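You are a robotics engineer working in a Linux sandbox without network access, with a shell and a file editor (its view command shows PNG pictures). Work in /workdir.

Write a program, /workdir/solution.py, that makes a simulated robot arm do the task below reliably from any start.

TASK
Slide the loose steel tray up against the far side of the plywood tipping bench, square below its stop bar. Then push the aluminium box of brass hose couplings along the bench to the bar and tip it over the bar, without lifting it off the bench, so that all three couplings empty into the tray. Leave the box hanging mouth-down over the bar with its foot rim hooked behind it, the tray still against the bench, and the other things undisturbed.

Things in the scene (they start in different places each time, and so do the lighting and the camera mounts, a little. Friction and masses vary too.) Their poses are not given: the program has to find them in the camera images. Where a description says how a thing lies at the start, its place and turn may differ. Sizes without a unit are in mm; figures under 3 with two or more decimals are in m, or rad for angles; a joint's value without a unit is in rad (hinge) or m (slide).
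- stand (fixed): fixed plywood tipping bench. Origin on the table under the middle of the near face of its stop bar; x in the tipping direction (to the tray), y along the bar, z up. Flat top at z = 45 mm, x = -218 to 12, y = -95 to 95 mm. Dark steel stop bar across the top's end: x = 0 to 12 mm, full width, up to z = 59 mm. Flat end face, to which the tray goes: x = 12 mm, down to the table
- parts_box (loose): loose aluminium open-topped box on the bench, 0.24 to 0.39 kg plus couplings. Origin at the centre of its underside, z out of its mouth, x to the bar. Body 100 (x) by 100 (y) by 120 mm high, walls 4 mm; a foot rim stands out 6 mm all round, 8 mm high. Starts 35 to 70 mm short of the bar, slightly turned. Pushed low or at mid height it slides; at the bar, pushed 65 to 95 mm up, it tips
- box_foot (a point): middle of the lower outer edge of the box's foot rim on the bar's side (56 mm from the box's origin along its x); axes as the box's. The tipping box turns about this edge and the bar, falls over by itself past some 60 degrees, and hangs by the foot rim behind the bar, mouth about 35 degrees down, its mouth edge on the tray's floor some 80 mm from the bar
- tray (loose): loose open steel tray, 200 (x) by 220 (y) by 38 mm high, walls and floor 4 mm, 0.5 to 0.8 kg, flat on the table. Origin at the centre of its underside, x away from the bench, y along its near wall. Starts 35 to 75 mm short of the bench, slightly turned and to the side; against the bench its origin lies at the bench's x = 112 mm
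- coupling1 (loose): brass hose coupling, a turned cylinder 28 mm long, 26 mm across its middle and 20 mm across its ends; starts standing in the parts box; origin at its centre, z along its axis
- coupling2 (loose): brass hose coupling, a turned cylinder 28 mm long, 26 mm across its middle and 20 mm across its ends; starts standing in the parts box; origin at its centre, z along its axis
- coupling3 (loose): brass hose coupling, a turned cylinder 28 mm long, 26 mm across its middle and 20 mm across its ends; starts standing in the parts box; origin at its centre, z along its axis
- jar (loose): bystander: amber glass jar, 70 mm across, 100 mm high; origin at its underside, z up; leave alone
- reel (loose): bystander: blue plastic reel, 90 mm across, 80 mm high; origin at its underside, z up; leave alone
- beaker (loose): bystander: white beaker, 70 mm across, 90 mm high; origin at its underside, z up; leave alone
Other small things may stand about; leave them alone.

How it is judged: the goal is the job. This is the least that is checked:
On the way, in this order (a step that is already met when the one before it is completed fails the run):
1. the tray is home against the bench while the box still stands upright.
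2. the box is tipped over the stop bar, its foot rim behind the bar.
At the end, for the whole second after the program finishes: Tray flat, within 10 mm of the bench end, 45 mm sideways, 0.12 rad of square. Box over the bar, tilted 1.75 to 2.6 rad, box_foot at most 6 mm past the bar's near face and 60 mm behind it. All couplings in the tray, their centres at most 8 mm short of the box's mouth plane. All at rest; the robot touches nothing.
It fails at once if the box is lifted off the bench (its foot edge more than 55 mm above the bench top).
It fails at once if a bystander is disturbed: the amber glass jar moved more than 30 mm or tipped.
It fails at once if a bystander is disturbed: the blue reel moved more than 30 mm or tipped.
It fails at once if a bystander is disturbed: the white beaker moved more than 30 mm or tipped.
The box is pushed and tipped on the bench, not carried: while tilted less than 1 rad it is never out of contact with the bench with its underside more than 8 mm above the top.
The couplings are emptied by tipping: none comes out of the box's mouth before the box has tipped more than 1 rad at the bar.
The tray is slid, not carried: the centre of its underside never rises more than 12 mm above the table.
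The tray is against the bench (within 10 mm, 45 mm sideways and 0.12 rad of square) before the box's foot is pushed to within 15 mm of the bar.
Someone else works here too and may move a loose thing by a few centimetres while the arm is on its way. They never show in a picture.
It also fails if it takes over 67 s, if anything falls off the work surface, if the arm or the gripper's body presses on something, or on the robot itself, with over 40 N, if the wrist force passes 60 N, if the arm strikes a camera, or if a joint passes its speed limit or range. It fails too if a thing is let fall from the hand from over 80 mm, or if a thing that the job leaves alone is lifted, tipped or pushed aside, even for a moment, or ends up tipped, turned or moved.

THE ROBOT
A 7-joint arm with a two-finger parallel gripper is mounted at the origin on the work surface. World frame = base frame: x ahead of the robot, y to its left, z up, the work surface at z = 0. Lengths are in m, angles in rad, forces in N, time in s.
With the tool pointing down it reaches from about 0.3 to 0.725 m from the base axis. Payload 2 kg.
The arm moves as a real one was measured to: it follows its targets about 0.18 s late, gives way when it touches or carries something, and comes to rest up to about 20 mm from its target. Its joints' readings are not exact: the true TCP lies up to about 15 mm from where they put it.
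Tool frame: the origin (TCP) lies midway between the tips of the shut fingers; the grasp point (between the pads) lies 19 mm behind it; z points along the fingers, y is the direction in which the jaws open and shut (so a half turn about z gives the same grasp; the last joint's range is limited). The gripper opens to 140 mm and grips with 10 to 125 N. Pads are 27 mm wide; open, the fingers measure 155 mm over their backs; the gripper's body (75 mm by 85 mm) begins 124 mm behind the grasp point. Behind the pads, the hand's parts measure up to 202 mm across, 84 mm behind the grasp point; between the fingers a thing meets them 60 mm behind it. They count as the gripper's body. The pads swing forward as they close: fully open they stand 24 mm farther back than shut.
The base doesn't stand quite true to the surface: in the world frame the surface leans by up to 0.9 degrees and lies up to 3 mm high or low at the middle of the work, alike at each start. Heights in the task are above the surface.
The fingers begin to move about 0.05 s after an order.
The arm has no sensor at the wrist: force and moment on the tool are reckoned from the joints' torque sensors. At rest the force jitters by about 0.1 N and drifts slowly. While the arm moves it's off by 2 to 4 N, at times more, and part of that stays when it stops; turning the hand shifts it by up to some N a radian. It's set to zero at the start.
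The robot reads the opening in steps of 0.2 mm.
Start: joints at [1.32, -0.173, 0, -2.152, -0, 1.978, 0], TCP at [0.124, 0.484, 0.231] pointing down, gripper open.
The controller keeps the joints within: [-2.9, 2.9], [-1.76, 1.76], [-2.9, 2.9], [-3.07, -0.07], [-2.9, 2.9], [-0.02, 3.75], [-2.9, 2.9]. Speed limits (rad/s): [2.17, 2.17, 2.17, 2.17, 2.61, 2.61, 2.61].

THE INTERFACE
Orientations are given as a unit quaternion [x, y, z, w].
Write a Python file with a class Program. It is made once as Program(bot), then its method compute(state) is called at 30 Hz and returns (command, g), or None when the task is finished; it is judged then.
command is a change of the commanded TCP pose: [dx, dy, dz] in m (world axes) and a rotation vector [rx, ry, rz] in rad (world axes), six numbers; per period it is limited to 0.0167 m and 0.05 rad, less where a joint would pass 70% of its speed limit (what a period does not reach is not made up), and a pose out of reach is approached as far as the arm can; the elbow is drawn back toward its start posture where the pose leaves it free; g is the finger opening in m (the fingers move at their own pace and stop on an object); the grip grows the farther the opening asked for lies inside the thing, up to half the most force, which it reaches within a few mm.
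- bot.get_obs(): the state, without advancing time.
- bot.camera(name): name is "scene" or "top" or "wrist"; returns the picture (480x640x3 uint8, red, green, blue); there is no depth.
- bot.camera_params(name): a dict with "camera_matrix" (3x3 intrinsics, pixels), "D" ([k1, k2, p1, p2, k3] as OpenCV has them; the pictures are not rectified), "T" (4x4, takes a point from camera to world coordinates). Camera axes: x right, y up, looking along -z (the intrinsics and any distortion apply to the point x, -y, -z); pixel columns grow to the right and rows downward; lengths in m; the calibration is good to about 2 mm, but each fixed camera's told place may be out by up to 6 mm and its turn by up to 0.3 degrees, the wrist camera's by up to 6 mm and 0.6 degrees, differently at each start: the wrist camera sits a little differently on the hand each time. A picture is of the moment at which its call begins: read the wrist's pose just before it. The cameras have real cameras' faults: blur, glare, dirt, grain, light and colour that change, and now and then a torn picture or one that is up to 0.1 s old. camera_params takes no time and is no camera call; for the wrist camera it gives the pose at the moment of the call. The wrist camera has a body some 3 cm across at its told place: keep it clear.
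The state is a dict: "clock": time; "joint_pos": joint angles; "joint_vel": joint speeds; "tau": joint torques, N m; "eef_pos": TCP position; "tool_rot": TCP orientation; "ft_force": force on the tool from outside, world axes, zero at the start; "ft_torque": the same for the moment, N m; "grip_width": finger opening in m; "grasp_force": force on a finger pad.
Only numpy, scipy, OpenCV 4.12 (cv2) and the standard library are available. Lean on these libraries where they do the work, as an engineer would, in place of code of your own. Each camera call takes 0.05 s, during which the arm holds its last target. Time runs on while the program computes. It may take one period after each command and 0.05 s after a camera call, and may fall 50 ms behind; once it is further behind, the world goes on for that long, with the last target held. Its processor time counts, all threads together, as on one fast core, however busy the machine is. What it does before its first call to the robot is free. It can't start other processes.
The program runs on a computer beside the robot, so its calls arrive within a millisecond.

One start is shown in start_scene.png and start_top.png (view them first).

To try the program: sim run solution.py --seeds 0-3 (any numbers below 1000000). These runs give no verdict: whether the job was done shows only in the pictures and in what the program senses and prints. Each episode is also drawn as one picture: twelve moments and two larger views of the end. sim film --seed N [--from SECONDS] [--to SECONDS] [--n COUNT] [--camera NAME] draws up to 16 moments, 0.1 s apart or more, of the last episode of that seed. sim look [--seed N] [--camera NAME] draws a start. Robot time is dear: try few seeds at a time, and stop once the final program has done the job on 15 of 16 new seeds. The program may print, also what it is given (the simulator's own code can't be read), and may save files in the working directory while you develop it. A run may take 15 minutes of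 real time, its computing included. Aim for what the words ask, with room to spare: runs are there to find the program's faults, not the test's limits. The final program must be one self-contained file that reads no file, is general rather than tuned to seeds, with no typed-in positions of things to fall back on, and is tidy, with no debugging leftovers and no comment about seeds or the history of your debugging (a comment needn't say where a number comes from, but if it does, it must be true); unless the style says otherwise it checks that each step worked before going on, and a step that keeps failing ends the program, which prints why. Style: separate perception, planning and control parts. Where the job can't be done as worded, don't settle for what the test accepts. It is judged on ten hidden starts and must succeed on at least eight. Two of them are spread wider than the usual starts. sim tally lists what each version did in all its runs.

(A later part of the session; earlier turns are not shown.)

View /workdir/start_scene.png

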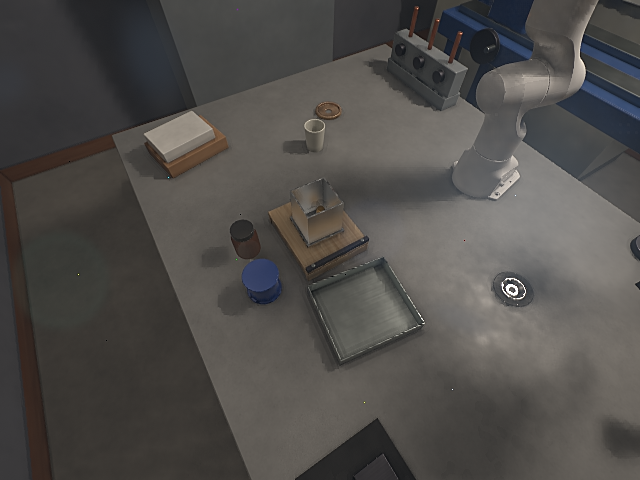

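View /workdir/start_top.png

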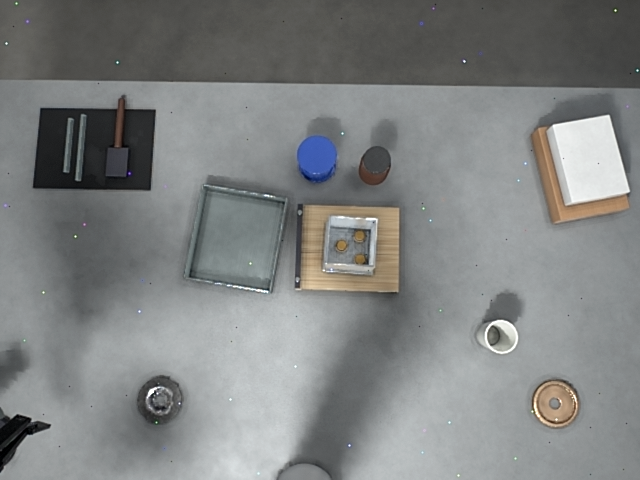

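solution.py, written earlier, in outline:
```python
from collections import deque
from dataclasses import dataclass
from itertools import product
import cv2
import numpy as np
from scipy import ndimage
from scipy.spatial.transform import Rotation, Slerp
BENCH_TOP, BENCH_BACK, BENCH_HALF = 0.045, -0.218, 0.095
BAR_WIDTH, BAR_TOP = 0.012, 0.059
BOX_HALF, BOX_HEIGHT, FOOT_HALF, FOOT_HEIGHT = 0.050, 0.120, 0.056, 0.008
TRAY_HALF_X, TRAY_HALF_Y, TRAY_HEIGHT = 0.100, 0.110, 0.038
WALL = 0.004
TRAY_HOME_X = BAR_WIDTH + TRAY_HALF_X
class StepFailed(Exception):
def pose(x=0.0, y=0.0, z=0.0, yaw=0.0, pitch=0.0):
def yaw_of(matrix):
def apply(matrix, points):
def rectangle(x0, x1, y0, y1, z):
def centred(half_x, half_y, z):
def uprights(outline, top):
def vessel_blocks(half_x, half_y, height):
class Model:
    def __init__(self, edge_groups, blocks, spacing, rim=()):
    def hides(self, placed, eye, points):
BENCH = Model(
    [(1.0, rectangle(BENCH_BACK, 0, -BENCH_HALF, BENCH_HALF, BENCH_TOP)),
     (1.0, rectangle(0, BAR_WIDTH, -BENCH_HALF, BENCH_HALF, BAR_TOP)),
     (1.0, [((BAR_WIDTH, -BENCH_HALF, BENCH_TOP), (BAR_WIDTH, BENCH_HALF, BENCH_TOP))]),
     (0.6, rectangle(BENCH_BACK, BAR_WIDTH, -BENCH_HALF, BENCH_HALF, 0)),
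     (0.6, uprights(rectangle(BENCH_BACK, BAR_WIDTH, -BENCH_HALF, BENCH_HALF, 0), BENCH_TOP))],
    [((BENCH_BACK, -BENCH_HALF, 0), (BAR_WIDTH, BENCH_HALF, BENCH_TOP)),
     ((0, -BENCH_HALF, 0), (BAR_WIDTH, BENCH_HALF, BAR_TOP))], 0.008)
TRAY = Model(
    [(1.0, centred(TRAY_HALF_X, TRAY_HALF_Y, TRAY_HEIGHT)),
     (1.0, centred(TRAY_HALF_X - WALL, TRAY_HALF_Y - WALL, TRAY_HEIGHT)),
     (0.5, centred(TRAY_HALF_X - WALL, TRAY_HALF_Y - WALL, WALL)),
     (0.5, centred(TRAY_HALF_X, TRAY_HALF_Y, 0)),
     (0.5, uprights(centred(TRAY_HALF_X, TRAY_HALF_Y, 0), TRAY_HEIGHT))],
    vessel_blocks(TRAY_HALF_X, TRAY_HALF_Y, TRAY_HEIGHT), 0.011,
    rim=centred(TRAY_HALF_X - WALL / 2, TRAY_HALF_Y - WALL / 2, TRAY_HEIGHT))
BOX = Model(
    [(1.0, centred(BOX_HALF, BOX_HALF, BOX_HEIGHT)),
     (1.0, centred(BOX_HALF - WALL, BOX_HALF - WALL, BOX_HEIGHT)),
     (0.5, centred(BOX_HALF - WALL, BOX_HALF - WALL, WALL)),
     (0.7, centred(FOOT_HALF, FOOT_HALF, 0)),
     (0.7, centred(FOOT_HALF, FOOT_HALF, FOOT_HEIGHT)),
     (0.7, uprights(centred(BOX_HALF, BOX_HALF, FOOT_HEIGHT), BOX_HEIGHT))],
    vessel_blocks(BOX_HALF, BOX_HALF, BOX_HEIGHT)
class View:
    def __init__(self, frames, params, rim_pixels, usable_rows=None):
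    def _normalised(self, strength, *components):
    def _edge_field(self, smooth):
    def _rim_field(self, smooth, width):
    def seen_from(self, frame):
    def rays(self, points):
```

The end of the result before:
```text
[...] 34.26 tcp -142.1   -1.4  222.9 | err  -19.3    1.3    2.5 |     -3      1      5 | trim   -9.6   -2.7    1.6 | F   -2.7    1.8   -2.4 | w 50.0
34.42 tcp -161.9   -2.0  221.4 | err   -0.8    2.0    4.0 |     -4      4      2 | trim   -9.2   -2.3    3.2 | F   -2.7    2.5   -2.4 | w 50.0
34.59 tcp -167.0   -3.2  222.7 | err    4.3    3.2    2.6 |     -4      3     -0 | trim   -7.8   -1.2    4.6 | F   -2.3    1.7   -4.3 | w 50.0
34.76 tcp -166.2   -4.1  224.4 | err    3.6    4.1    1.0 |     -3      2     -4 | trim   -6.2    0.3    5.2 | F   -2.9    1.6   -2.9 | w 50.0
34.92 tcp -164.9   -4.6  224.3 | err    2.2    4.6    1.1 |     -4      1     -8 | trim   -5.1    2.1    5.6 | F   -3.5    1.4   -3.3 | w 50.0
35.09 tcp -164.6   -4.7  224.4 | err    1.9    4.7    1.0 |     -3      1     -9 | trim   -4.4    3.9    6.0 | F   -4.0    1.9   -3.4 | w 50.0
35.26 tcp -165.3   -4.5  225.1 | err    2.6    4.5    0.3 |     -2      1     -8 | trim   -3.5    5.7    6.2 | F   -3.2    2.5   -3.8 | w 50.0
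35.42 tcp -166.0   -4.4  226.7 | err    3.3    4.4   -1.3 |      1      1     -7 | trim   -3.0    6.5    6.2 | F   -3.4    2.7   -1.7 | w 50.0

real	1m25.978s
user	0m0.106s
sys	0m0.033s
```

View /workdir/pics/film_25_3.png

```bash
cd /workdir; cat > vw.py <<'E'
import pickle,sys,numpy as np,cv2
from solution import *
d=pickle.load(open(f'data/run{sys.argv[1]}.pkl','rb'))
rows=[]
for nm,a,b,B,tray,box,pre in d['looks'][1:]:
    row=[]
    for n,t,p,fr in sorted(d['rec'][a:b][-3:],key=lambda r:r[0]):
        v=View(fr,p,11,250).seen_from(B) if n=='wrist' else View(fr,p,5).seen_from(d['seen'][n])
        im=v.picture.astype('u1').copy()
        for q in v.pixels(v.visible_edges([*alone(BENCH),(TRAY,tray),(BOX,box)])[0]):
            if n=='wrist': cv2.circle(im,(int(round(q[0])),int(round(q[1]))),1,(255,0,0),-1)
            else: im[int(round(q[1])),int(round(q[0]))]=(255,0,0)
        if n=='wrist': im=cv2.resize(im[:420],(480,256),interpolation=cv2.INTER_AREA)
        else:
            c=v.pixels(np.array([0.02,0,0.05])); im=cv2.getRectSubPix(im,(240,256),(int(c[0])+.5,int(c[1])+.5))
        row.append(im)
    rows.append(np.hstack(row))
if len(rows)%2: rows.append(rows[0]*0)
cv2.imwrite('m.png',np.vstack([np.hstack(rows[i:i+2]) for i in range(0,len(rows),2)])[...,::-1])
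cv2.imwrite('m2.png',np.hstack([r[3][0] for r in d['rec'][-3:]])[...,::-1])
E
python3 vw.py 3
```

View /workdir/m.png

View /workdir/m2.png

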